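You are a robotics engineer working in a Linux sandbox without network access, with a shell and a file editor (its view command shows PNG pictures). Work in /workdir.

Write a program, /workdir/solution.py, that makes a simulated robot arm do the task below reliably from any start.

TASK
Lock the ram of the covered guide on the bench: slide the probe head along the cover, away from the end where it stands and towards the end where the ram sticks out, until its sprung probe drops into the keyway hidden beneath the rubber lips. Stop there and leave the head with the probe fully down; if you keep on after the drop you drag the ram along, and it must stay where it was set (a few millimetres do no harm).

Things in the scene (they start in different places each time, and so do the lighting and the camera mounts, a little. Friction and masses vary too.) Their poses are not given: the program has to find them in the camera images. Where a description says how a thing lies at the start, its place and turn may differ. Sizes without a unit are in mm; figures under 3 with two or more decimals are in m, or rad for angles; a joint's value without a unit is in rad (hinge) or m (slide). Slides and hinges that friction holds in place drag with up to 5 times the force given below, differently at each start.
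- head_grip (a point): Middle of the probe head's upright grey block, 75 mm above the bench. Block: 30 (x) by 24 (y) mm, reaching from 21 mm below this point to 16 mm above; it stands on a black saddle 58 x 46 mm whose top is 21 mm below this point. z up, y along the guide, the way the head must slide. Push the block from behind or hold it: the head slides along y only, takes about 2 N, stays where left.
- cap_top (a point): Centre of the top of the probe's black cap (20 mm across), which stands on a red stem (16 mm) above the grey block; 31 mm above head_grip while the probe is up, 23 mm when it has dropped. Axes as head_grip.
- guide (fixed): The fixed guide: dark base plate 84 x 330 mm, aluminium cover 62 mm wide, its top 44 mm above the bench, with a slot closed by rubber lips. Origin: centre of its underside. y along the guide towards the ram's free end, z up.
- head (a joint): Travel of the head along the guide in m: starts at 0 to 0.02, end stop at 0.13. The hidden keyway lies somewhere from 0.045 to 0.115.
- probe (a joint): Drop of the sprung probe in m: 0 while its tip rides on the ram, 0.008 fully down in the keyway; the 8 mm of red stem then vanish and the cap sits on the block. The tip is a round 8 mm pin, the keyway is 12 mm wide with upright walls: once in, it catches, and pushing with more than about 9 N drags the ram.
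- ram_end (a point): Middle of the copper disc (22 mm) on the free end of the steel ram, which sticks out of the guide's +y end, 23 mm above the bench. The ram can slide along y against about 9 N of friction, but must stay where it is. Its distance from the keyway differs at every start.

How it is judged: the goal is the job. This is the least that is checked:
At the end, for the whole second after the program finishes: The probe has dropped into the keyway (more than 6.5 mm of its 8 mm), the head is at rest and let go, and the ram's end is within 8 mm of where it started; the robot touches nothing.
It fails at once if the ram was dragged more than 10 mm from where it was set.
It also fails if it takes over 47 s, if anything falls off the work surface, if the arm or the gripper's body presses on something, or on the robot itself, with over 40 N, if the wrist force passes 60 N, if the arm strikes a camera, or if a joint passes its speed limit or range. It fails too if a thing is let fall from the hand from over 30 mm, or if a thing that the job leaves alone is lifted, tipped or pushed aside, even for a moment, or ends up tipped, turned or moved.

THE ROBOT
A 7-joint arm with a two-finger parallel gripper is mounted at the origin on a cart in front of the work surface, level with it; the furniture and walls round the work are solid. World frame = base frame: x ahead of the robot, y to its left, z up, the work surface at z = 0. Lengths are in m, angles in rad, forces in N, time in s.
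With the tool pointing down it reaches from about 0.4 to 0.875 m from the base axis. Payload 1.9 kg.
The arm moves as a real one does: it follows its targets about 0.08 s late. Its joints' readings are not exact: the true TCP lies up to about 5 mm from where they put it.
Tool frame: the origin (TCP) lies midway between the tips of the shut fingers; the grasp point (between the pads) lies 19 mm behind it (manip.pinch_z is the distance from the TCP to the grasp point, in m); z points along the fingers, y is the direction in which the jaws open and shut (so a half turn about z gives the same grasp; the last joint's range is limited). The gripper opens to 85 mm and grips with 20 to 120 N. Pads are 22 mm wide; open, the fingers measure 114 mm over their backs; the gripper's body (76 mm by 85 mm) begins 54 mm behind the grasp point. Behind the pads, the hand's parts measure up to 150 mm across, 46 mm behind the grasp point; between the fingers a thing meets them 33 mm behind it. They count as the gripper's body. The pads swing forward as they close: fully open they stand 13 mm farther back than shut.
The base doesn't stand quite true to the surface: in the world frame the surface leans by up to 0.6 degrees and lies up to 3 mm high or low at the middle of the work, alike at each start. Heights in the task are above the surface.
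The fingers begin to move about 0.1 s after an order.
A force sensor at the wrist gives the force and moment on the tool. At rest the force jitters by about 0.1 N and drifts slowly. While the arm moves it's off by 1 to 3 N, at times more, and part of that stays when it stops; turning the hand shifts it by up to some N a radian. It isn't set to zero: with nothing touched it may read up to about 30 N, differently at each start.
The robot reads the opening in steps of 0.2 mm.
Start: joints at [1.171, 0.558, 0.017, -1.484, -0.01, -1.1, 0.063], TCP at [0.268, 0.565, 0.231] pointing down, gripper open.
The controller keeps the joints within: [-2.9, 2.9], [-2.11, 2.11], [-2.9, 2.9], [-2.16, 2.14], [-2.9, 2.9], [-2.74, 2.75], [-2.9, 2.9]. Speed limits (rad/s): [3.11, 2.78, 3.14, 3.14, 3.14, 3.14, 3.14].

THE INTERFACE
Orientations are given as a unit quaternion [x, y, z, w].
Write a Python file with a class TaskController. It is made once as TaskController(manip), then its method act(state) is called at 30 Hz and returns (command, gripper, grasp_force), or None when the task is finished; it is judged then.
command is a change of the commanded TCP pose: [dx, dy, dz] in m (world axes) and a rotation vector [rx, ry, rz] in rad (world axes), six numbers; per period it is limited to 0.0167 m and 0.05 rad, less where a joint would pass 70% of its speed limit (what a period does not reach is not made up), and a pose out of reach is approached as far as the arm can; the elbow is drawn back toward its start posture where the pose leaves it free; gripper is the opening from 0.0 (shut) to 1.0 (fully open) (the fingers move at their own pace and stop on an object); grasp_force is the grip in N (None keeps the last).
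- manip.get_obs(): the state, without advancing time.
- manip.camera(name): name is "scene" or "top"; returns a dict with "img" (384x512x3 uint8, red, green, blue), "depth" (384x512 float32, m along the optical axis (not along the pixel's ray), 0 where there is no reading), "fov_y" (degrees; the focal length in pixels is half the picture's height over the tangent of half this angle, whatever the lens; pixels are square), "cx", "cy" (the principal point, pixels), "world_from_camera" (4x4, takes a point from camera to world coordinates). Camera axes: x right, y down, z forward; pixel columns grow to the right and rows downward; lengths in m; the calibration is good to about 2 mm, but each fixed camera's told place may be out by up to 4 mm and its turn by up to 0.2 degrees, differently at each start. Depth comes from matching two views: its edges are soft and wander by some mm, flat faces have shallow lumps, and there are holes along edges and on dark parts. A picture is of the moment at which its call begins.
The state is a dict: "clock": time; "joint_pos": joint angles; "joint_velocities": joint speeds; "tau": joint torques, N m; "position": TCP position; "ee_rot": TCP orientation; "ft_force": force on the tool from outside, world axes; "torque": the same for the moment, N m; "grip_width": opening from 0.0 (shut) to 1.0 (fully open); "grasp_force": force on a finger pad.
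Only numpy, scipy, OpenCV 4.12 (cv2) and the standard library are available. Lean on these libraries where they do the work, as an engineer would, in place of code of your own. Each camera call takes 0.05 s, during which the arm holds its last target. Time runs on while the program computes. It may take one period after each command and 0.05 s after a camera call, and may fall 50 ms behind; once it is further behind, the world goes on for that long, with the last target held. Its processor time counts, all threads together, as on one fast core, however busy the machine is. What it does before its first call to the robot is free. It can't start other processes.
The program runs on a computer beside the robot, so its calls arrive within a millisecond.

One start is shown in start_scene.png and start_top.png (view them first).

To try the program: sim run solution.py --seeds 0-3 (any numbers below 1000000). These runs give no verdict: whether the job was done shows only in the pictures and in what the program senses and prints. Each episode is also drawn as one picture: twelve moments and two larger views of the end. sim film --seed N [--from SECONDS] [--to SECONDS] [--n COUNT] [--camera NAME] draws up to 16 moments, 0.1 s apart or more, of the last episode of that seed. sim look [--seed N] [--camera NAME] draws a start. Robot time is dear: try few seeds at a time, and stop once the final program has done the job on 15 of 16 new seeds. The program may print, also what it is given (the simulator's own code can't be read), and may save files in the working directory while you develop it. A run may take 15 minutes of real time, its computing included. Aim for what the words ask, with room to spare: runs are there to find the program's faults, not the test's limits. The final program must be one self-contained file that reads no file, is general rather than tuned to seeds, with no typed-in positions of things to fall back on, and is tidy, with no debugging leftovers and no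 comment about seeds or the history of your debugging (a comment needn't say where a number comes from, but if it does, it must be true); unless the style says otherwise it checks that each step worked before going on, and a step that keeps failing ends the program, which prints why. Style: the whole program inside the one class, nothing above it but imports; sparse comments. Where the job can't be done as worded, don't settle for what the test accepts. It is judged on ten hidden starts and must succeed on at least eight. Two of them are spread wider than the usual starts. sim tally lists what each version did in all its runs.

View /workdir/start_scene.png

View /workdir/start_top.png

```bash
cd /workdir; ls -la; sim --help; sim run --help; sim look --help
```

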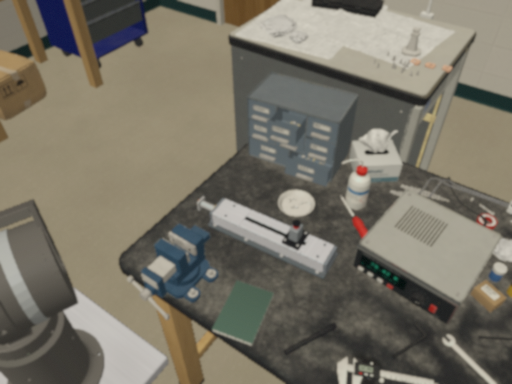

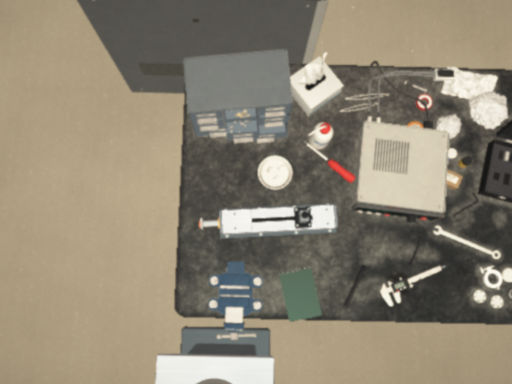

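```text
total 472
drwxr-xr-x  3 agent agent   4096 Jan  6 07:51 .
drwxr-xr-x 23 root  root    4096 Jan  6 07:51 ..
drwxr-xr-x  2 agent agent   4096 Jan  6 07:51 pics
-rw-r--r--  1 agent agent 240247 Jan  1  1970 start_scene.png
-rw-r--r--  1 agent agent 226696 Jan  1  1970 start_top.png
usage: sim [-h] {run,look,film,tally} ...

positional arguments:
  {run,look,film,tally}

options:
  -h, --help            show this help message and exit
usage: sim run [-h] [--seeds SEEDS] [--film] program

positional arguments:
  program

options:
  -h, --help     show this help message and exit
  --seeds SEEDS
  --film
usage: sim look [-h] [--seed SEED] [--camera CAMERA]

options:
  -h, --help       show this help message and exit
  --seed SEED
  --camera CAMERA
```

```bash
cd /workdir; mkdir -p data; cat > grab.py <<'E'
import numpy as np, pickle, os, time
class TaskController:
    def __init__(s, m):
        s.m=m
    def act(s, st):
        d={'st':st,'pinch':s.m.pinch_z}
        for n in ('top','scene'):
            d[n]=[s.m.camera(n) for _ in range(3)]
        k=len(os.listdir('/workdir/data'))
        pickle.dump(d,open('/workdir/data/%d_%d.pkl'%(k,os.getpid()),'wb'))
        print(st, d['top'][0]['world_from_camera'], d['top'][0]['fov_y'], d['scene'][0]['world_from_camera'],d['scene'][0]['fov_y'], [a for a in dir(s.m) if a[0]!='_'])
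        return None
E
sim run grab.py --seeds 0-7; ls data pics; python3 -c "import matplotlib; print('mpl')"
```

```text
seed 0: ran (1.6 s)
  peaks (forces smoothed over 0.04 s; joint_speed as a share of its limit): {'wrist_N': 0.08, 'joint_speed': 0.0}
  printed:
    {'clock': 0.0, 'joint_pos': array([ 1.17117075,  0.5588591 ,  0.0174305 , -1.48481684, -0.01020938,
           -1.09965242,  0.06263982]), 'joint_velocities': array([-0.00089987, -0.00093348, -0.00052359, -0.00043263,  0.00035315,
            0.00161627,  0.0003131 ]), 'tau': array([ 2.08127869e-01, -7.71998012e+01, -2.31905990e+00,  1.96796192e+01,
           -7.11805741e-01, -1.56642024e-02,  3.88995476e-02]), 'position': array([0.26758433, 0.56444693, 0.23041749]), 'ee_rot': array([ 8.45130047e-01,  5.34560119e-01, -7.11116086e-04,  4.20816595e-04]), 'ft_force': array([  4.23907865,   8.24372266, -13.81437254]), 'torque': array([ 0.19235346, -0.24776934, -0.09224671]), 'grasp_force': 0.0, 'grip_width': 1.0011475409836064} [[ 0.00401132 -0.98484733  0.17337719  0.34949951]
     [-0.99998246 -0.00470606 -0.0035962  -0.07329271]
     [ 0.00435763 -0.17335972 -0.98484893  1.38608247]
     [ 0.          0.          0.          1.        ]] 42.01462331020427 [[ 0.57685116 -0.58524398  0.56985281 -0.07929335]
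     [-0.8166305  -0.39703814  0.41889777 -0.57092564]
     [-0.0189041  -0.70700085 -0.70696     0.87091114]
     [ 0.          0.          0.          1.        ]] 46.633858999997855 ['MotionError', 'camera', 'get_obs', 'pinch_z']
seed 1: ran (1.6 s)
  peaks (forces smoothed over 0.04 s; joint_speed as a share of its limit): {'wrist_N': 0.08, 'joint_speed': 0.0}
  printed:
    {'clock': 0.0, 'joint_pos': array([ 1.17119643,  0.55888263,  0.01739469, -1.4848424 , -0.01020212,
           -1.0995845 ,  0.06258906]), 'joint_velocities': array([-0.00078463, -0.00064081,  0.00097995,  0.00024913,  0.00045208,
            0.00101809,  0.00053888]), 'tau': array([ 2.13801568e-01, -7.71575835e+01, -2.29876431e+00,  1.97298746e+01,
           -6.74198748e-01,  5.50353105e-04,  3.82385320e-02]), 'position': array([0.26758773, 0.56445017, 0.23039564]), 'ee_rot': array([ 8.45118565e-01,  5.34578287e-01, -7.00146011e-04,  4.20222468e-04]), 'ft_force': array([ 1.25420819, -7.79038247, -3.56037191]), 'torque': array([-0.07821663,  0.01919717, -0.0988172 ]), 'grasp_force': 0.0, 'grip_width': 1.0011475409836064} [[-0.01922352 -0.98865764  0.14895141  0.35176222]
     [-0.99979023  0.01795534 -0.00985429 -0.08474385]
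     [ 0.00706805 -0.1491096  -0.98879541  1.38321903]
     [ 0.          0.          0.          1.        ]] 42.01462331020427 [[ 0.5872552  -0.56599688  0.57860078 -0.06400815]
     [-0.80940093 -0.41172656  0.41874979 -0.55311608]
     [ 0.00121423 -0.71423299 -0.69990696  0.87552989]
     [ 0.          0.          0.          1.        ]] 46.633858999997855 ['MotionError', 'camera', 'get_obs', 'pinch_z']
seed 2: ran (1.6 s)
  peaks (forces smoothed over 0.04 s; joint_speed as a share of its limit): {'wrist_N': 0.08, 'joint_speed': 0.0}
  printed:
    {'clock': 0.0, 'joint_pos': array([ 1.17123099,  0.55888351,  0.01741121, -1.48481923, -0.01023006,
           -1.0995639 ,  0.06260618]), 'joint_velocities': array([ 0.00037946, -0.00032638,  0.00060135, -0.00100716,  0.00035479,
            0.00061598,  0.00029528]), 'tau': array([ 2.07366246e-01, -7.71963346e+01, -2.36186201e+00,  1.96791587e+01,
           -7.00239751e-01, -1.27989470e-02, -6.76557224e-03]), 'position': array([0.26757482, 0.5644791 , 0.23040355]), 'ee_rot': array([ 8.45106832e-01,  5.34596868e-01, -6.77938411e-04,  4.14189093e-04]), 'ft_force': array([ -0.31608477,  -3.02502109, -11.83686513]), 'torque': array([ 0.12024791,  0.16036328, -0.04652512]), 'grasp_force': 0.0, 'grip_width': 1.0011475409836064} [[-2.87450077e-02 -9.85360792e-01  1.68041167e-01  3.36161359e-01]
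     [-9.99572803e-01  2.92244274e-02  3.80127373e-04 -9.12603883e-02]
     [-5.28546949e-03 -1.67958453e-01 -9.85779905e-01  1.40979638e+00]
     [ 0.00000000e+00  0.00000000e+00  0.00000000e+00  1.00000000e+00]] 42.01462331020427 [[ 0.59049468 -0.56832378  0.57299573 -0.08336488]
     [-0.80701338 -0.42174561  0.41335221 -0.57281659]
     [ 0.00674054 -0.70649751 -0.70768343  0.88147174]
     [ 0.          0.          0.          1.        ]] 46.633858999997855 ['MotionError', 'camera', 'get_obs', 'pinch_z']
seed 3: ran (1.6 s)
  peaks (forces smoothed over 0.04 s; joint_speed as a share of its limit): {'wrist_N': 0.08, 'joint_speed': 0.0}
  printed:
    {'clock': 0.0, 'joint_pos': array([ 1.17120609,  0.55887889,  0.01738556, -1.48482215, -0.01016756,
           -1.09959803,  0.06261427]), 'joint_velocities': array([-3.19012760e-05, -1.70844086e-04, -2.64448059e-05, -8.23668661e-04,
           -2.70115014e-05, -5.96086237e-05,  1.92504811e-04]), 'tau': array([ 2.50228218e-01, -7.71783062e+01, -2.33982061e+00,  1.96406032e+01,
           -7.01337334e-01,  1.17052669e-02,  4.70495470e-02]), 'position': array([0.26757953, 0.5644584 , 0.23040401]), 'ee_rot': array([ 8.45129044e-01,  5.34561726e-01, -7.03500420e-04,  4.06755082e-04]), 'ft_force': array([ 3.87022681, -0.05323087,  0.28785424]), 'torque': array([-0.00299795, -0.05694193, -0.03392024]), 'grasp_force': 0.0, 'grip_width': 1.0011475409836064} [[-0.01242733 -0.98765344  0.15616098  0.35166517]
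     [-0.99991529  0.01287909  0.00188143 -0.09181998]
     [-0.00386941 -0.15612437 -0.98772983  1.40520587]
     [ 0.          0.          0.          1.        ]] 42.01462331020427 [[ 0.62054161 -0.54032849  0.56830734 -0.07448121]
     [-0.78381306 -0.44935417  0.42862329 -0.56158414]
     [ 0.0237739  -0.7114253  -0.70235949  0.88560915]
     [ 0.          0.          0.          1.        ]] 46.633858999997855 ['MotionError', 'camera', 'get_obs', 'pinch_z']
seed 4: ran (1.6 s)
  peaks (forces smoothed over 0.04 s; joint_speed as a share of its limit): {'wrist_N': 0.08, 'joint_speed': 0.0}
  printed:
    {'clock': 0.0, 'joint_pos': array([ 1.17120248,  0.55888371,  0.01740396, -1.48480156, -0.01019677,
           -1.09959978,  0.06255855]), 'joint_velocities': array([-0.00033965, -0.00095706, -0.00023272, -0.00024677,  0.00027524,
            0.00026203,  0.00019046]), 'tau': array([ 2.22516802e-01, -7.72305016e+01, -2.35524833e+00,  1.96869009e+01,
           -7.20542691e-01,  4.27797990e-02, -1.69928053e-02]), 'position': array([0.26758432, 0.56446944, 0.23040851]), 'ee_rot': array([ 8.45107449e-01,  5.34595877e-01, -6.92987920e-04,  4.09160128e-04]), 'ft_force': array([-9.58940323, -0.76777136, -2.92034743]), 'torque': array([ 0.02706699,  0.28477489, -0.09528003]), 'grasp_force': 0.0, 'grip_width': 1.0011475409836064} [[-0.03076385 -0.98385634  0.17629603  0.35324808]
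     [-0.9995163   0.02947754 -0.0099112  -0.08526062]
     [ 0.00455442 -0.17651567 -0.98428729  1.38062732]
     [ 0.          0.          0.          1.        ]] 42.01462331020427 [[ 0.58130018 -0.58270224  0.56793327 -0.0683464 ]
     [-0.81364669 -0.42339502  0.39839142 -0.54949722]
     [ 0.00831655 -0.69368203 -0.72023335  0.8951167 ]
     [ 0.          0.          0.          1.        ]] 46.633858999997855 ['MotionError', 'camera', 'get_obs', 'pinch_z']
seed 5: ran (1.6 s)
  peaks (forces smoothed over 0.04 s; joint_speed as a share of its limit): {'wrist_N': 0.08, 'joint_speed': 0.0}
  printed:
    {'clock': 0.0, 'joint_pos': array([ 1.17120802,  0.55885648,  0.01739728, -1.48486131, -0.01019189,
           -1.09963205,  0.06255077]), 'joint_velocities': array([-0.00049834, -0.00130567,  0.00036872, -0.00044491,  0.00032036,
           -0.00057404, -0.00026645]), 'tau': array([ 2.40125699e-01, -7.72407555e+01, -2.31655513e+00,  1.96211707e+01,
           -7.28160975e-01, -2.32836449e-02,  5.61279536e-02]), 'position': array([0.26756853, 0.56443364, 0.23040467]), 'ee_rot': array([ 8.45105826e-01,  5.34598393e-01, -7.19420799e-04,  4.27948359e-04]), 'ft_force': array([ 1.92645653, -9.71082865, -1.88429253]), 'torque': array([-0.58331189, -0.19018686,  0.41029813]), 'grasp_force': 0.0, 'grip_width': 1.0011475409836064} [[-0.01874341 -0.98317462  0.181704    0.32586984]
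     [-0.99982095  0.01795889 -0.00596208 -0.08527301]
     [ 0.00259856 -0.18178321 -0.9833352   1.41131642]
     [ 0.          0.          0.          1.        ]] 42.01462331020427 [[ 0.56963211 -0.56764345  0.59439059 -0.07525165]
     [-0.82188056 -0.38846005  0.41666669 -0.54415151]
     [-0.00562112 -0.7258648  -0.68781443  0.87419623]
     [ 0.          0.          0.          1.        ]] 46.633858999997855 ['MotionError', 'camera', 'get_obs', 'pinch_z']
seed 6: ran (1.6 s)
  peaks (forces smoothed over 0.04 s; joint_speed as a share of its limit): {'wrist_N': 0.08, 'joint_speed': 0.0}
  printed:
    {'clock': 0.0, 'joint_pos': array([ 1.17116844,  0.55885226,  0.01739635, -1.48483317, -0.01023859,
           -1.09956833,  0.0625952 ]), 'joint_velocities': array([-5.98475931e-05, -1.01875195e-03, -1.22407195e-04, -1.88476178e-04,
            1.33386344e-04,  2.13884436e-04,  2.65092906e-04]), 'tau': array([ 2.58319462e-01, -7.71597712e+01, -2.31725819e+00,  1.96871926e+01,
           -7.46815902e-01,  8.84128457e-03,  8.76295541e-03]), 'position': array([0.26761733, 0.56445126, 0.23041948]), 'ee_rot': array([ 8.45122919e-01,  5.34571447e-01, -6.68108541e-04,  4.16918351e-04]), 'ft_force': array([-4.3429382 , 10.93979948,  1.22575295]), 'torque': array([0.28764998, 0.11059338, 0.03334283]), 'grasp_force': 0.0, 'grip_width': 1.0011475409836064} [[ 2.38063706e-02 -9.86061714e-01  1.64668009e-01  3.34662282e-01]
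     [-9.99716588e-01 -2.34859807e-02  3.89266361e-03 -1.03708456e-01]
     [ 2.89831252e-05 -1.64714010e-01 -9.86341368e-01  1.40717560e+00]
     [ 0.00000000e+00  0.00000000e+00  0.00000000e+00  1.00000000e+00]] 42.01462331020427 [[ 0.57453658 -0.58383671  0.57362218 -0.06229009]
     [-0.81840663 -0.40047871  0.41210118 -0.54403839]
     [-0.01087633 -0.7062234  -0.70790551  0.89726479]
     [ 0.          0.          0.          1.        ]] 46.633858999997855 ['MotionError', 'camera', 'get_obs', 'pinch_z']
seed 7: ran (1.6 s)
  peaks (forces smoothed over 0.04 s; joint_speed as a share of its limit): {'wrist_N': 0.08, 'joint_speed': 0.0}
  printed:
    {'clock': 0.0, 'joint_pos': array([ 1.17117785,  0.55888459,  0.01739088, -1.48487117, -0.01019656,
           -1.09962373,  0.06259385]), 'joint_velocities': array([-7.61257542e-05, -5.37923872e-04,  7.75794762e-04, -8.84276613e-04,
            2.63392172e-04,  7.28204462e-04, -1.04652341e-04]), 'tau': array([ 2.94754406e-01, -7.72256086e+01, -2.38747274e+00,  1.97262607e+01,
           -7.23646774e-01, -6.10525351e-02,  4.20024594e-02]), 'position': array([0.26758827, 0.56441925, 0.23038428]), 'ee_rot': array([ 8.45126254e-01,  5.34566076e-01, -7.29411002e-04,  4.39481134e-04]), 'ft_force': array([ 2.29313649, -7.68890754,  0.86284788]), 'torque': array([-0.17515602, -0.04399758,  0.01336063]), 'grasp_force': 0.0, 'grip_width': 1.0011475409836064} [[-0.01541704 -0.98808921  0.15310788  0.35300992]
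     [-0.99946464  0.01080952 -0.03088026 -0.07346835]
     [ 0.02885743 -0.153502   -0.98772688  1.37828287]
     [ 0.          0.          0.          1.        ]] 42.01462331020427 [[ 0.5589702  -0.56920521  0.6029575  -0.09195255]
     [-0.82916369 -0.37816095  0.41168176 -0.5659615 ]
     [-0.00631642 -0.7300683  -0.683345    0.87040331]
     [ 0.          0.          0.          1.        ]] 46.633858999997855 ['MotionError', 'camera', 'get_obs', 'pinch_z']
8 run
data:
0_859.pkl
1_858.pkl
2_864.pkl
3_857.pkl
4_902.pkl
5_907.pkl
6_905.pkl
7_911.pkl

pics:
Traceback (most recent call last):
  File "<string>", line 1, in <module>
    import matplotlib; print('mpl')
    ^^^^^^^^^^^^^^^^^
ModuleNotFoundError: No module named 'matplotlib'
```

```bash
cd /workdir; cat > viz.py <<'E'
import numpy as np, pickle, glob, cv2
def cloud(c):
    d=c['depth']; h,w=d.shape; f=h/2/np.tan(np.radians(c['fov_y'])/2)
    v,u=np.mgrid[:h,:w]
    P=np.stack([(u-c['cx'])/f*d,(v-c['cy'])/f*d,d],-1)
    T=c['world_from_camera']; return P@T[:3,:3].T+T[:3,3]
if __name__=='__main__':
  fs=sorted(glob.glob('data/*.pkl'))
  for n in ('top','scene'):
    ims=[]
    for f in fs:
        d=pickle.load(open(f,'rb')); c=d[n][0]
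        z=cloud(c)[...,2]; col=cv2.applyColorMap(np.clip((z+.01)/.13*255,0,255).astype('u1'),cv2.COLORMAP_TURBO); col[c['depth']==0]=0
        ims.append(np.hstack([c['img'][...,::-1],col]))
    cv2.imwrite(f'pics/{n}.png',np.vstack([np.hstack(ims[i:i+2]) for i in range(0,8,2)]))
  print(d['pinch'],c['cx'],c['cy'], np.std((d['top'][0]['depth']-d['top'][1]['depth'])[(d['top'][0]['depth']>0)&(d['top'][1]['depth']>0)]))
E
python3 viz.py
```

View /workdir/pics/top.png

View /workdir/pics/scene.png

```text
0.0187 256.0852340848928 191.1361063749571 0.00820288
```

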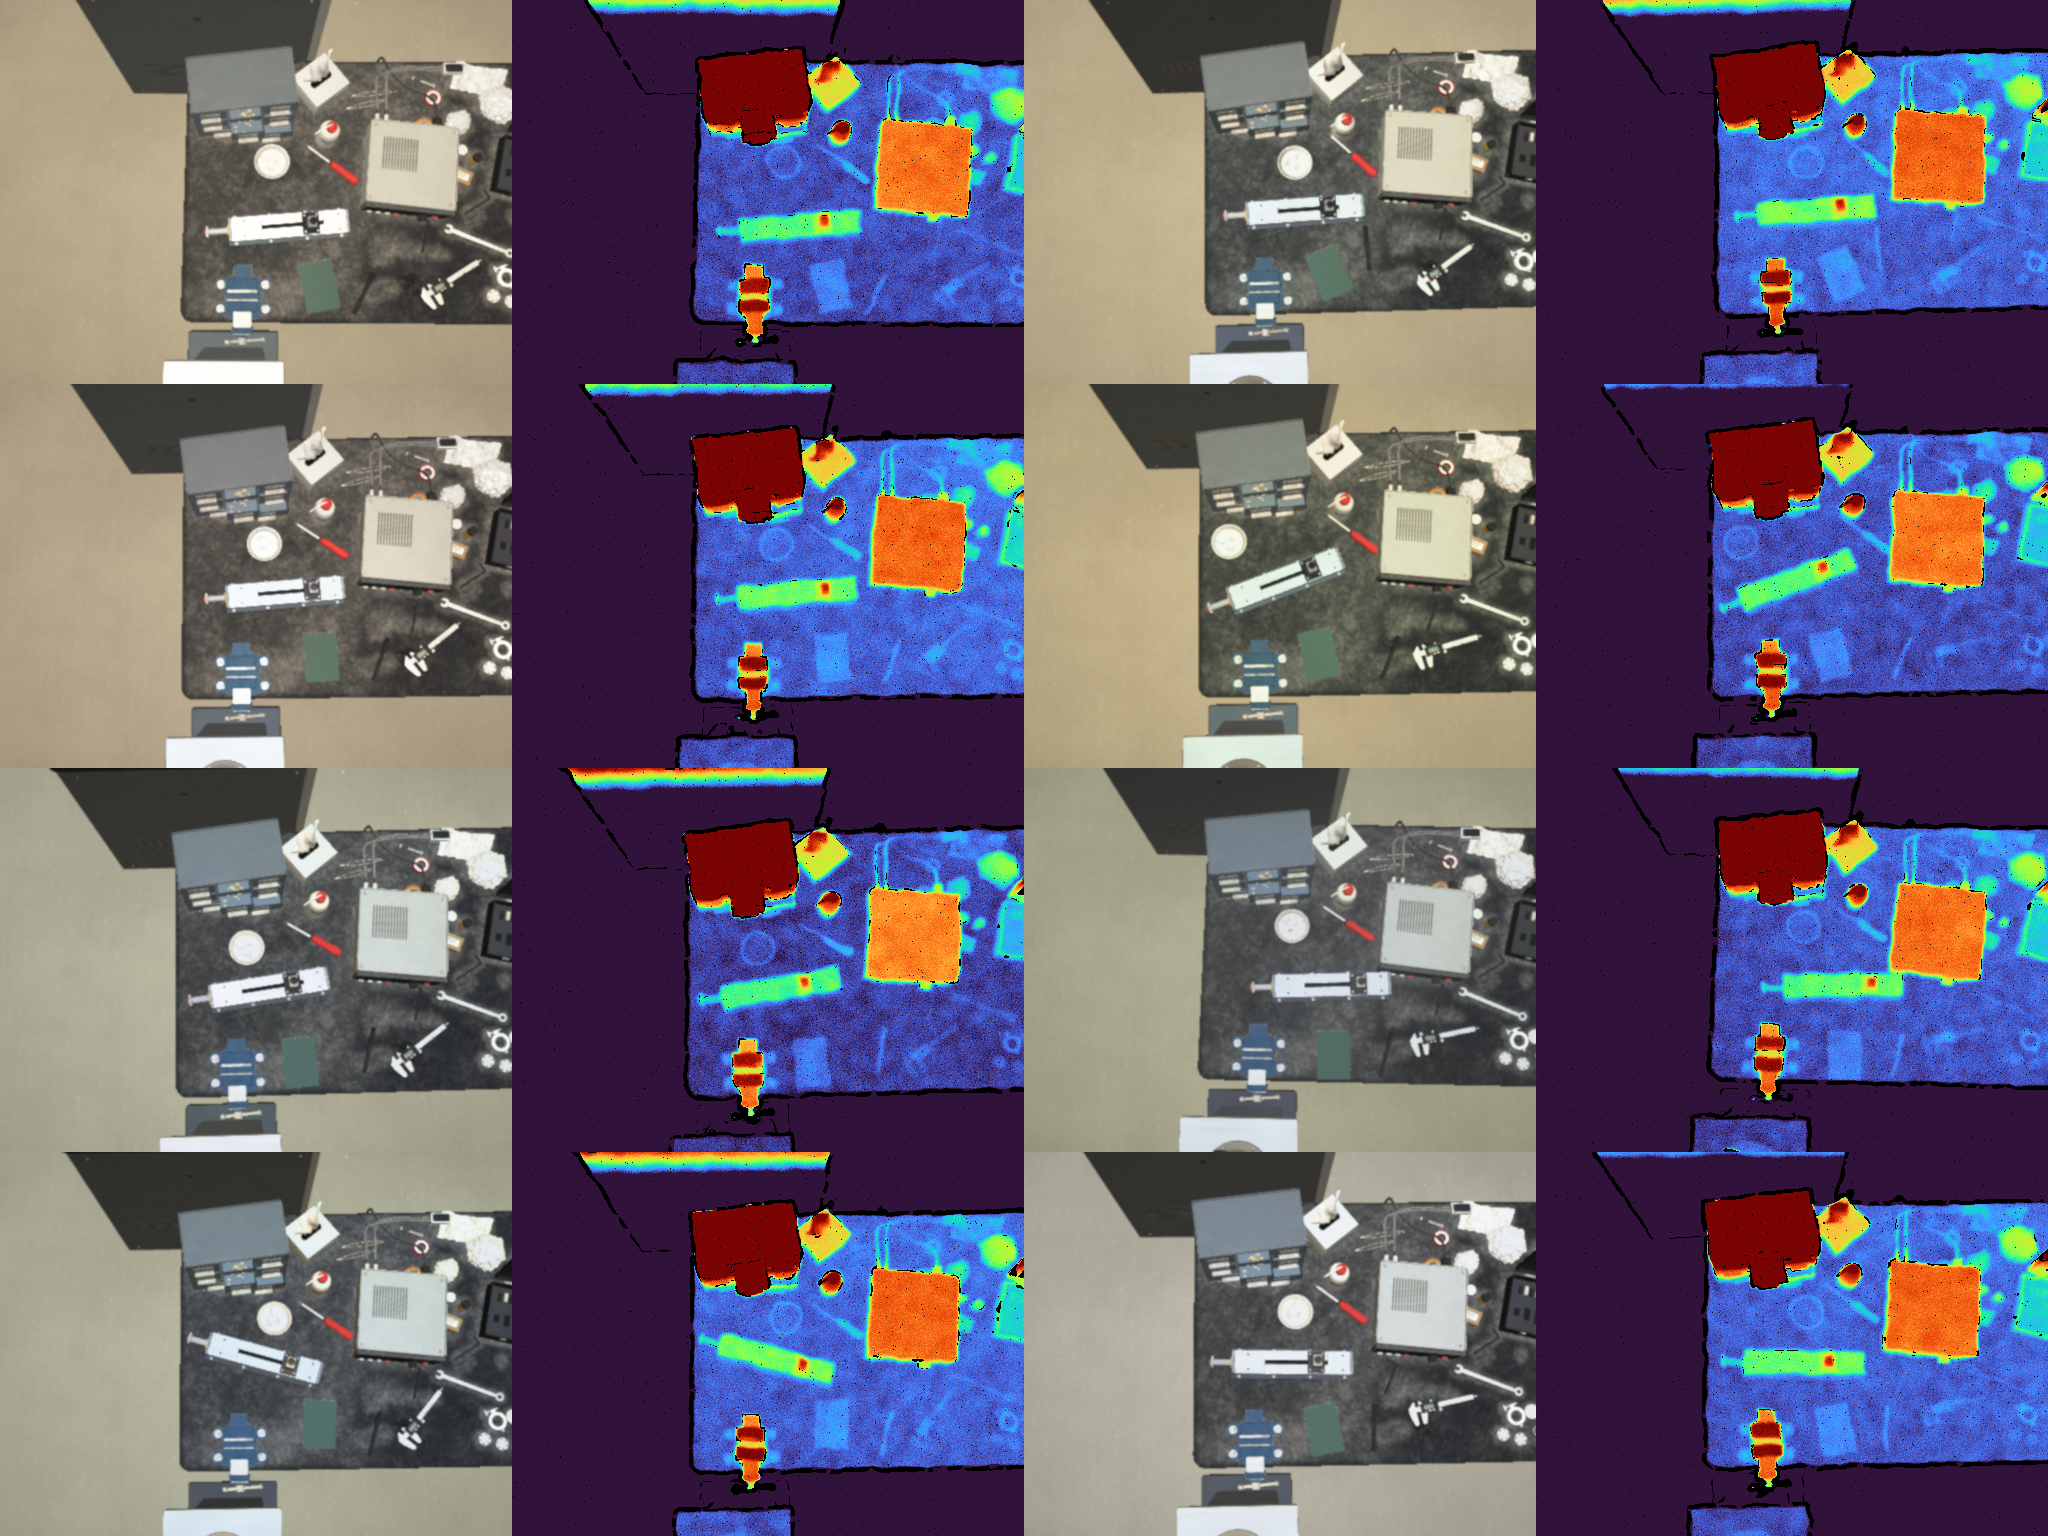

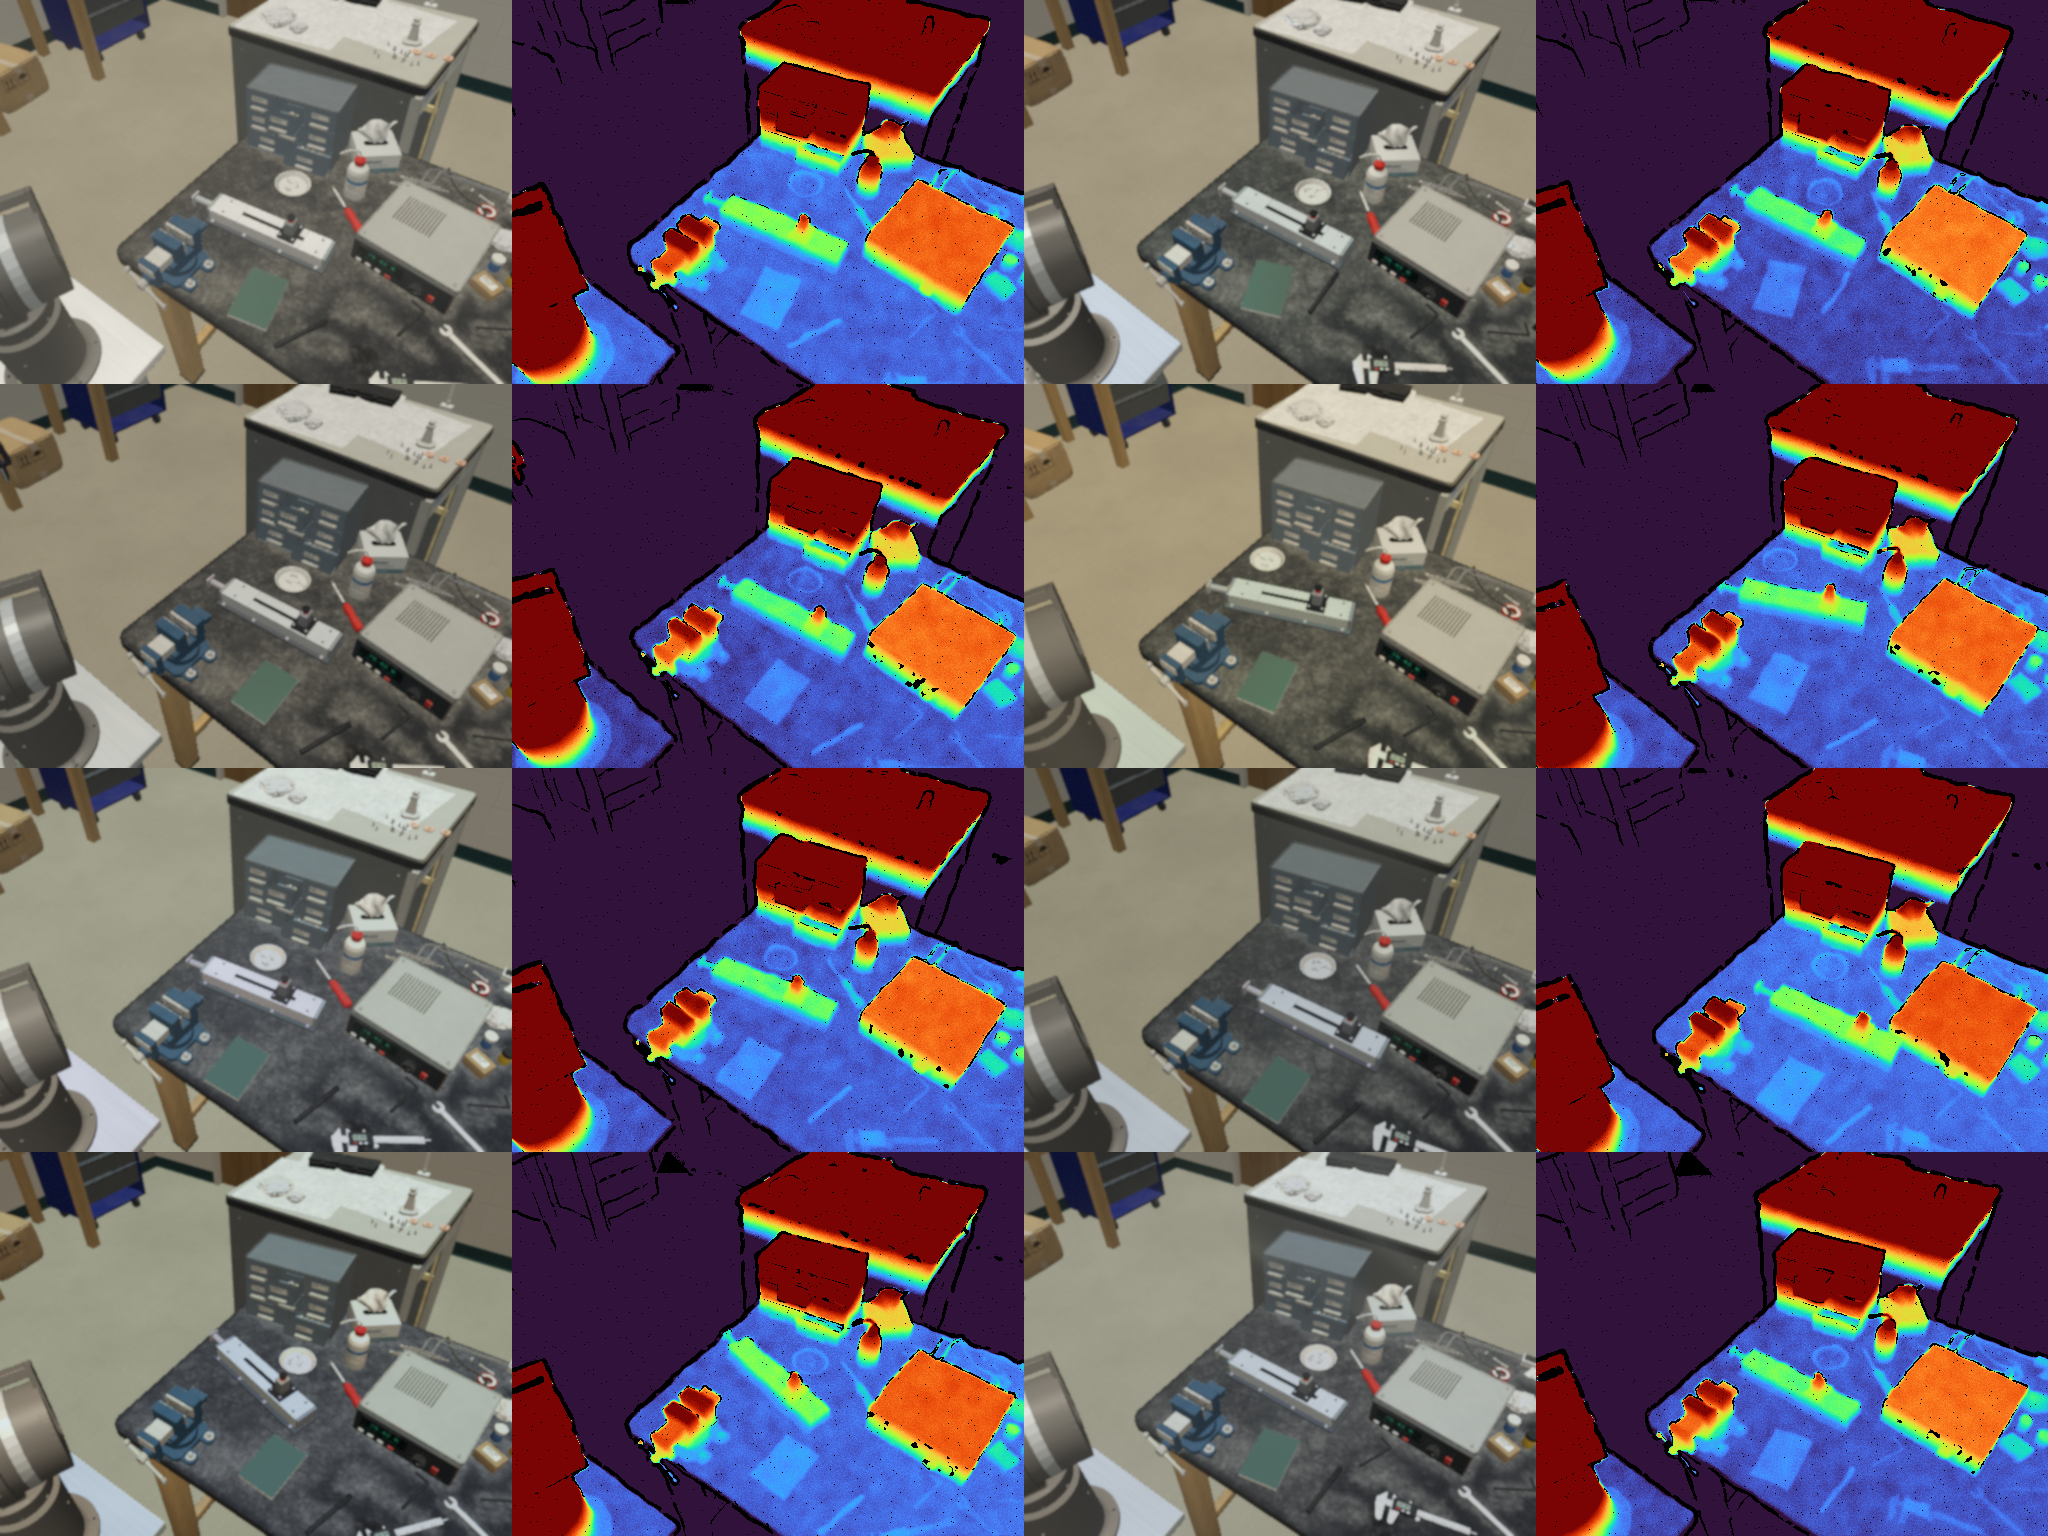

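```bash
cd /workdir; cat > viz2.py <<'E'
from viz import *
fs=sorted(glob.glob('data/*.pkl'))
rows=[]
for f in [fs[i] for i in (0,3,5,6)]:
    d=pickle.load(open(f,'rb'))
    r=[]
    for n,(x,y) in (('top',(170,150)),('scene',(180,160))):
        im=np.mean([c['img'] for c in d[n]],0).astype('u1')[y:y+110,x:x+200,::-1]
        r.append(cv2.resize(im,None,fx=5,fy=5,interpolation=cv2.INTER_CUBIC))
    rows.append(np.hstack(r))
cv2.imwrite('pics/z.png',np.vstack(rows))
E
python3 viz2.py
```

View /workdir/pics/z.png

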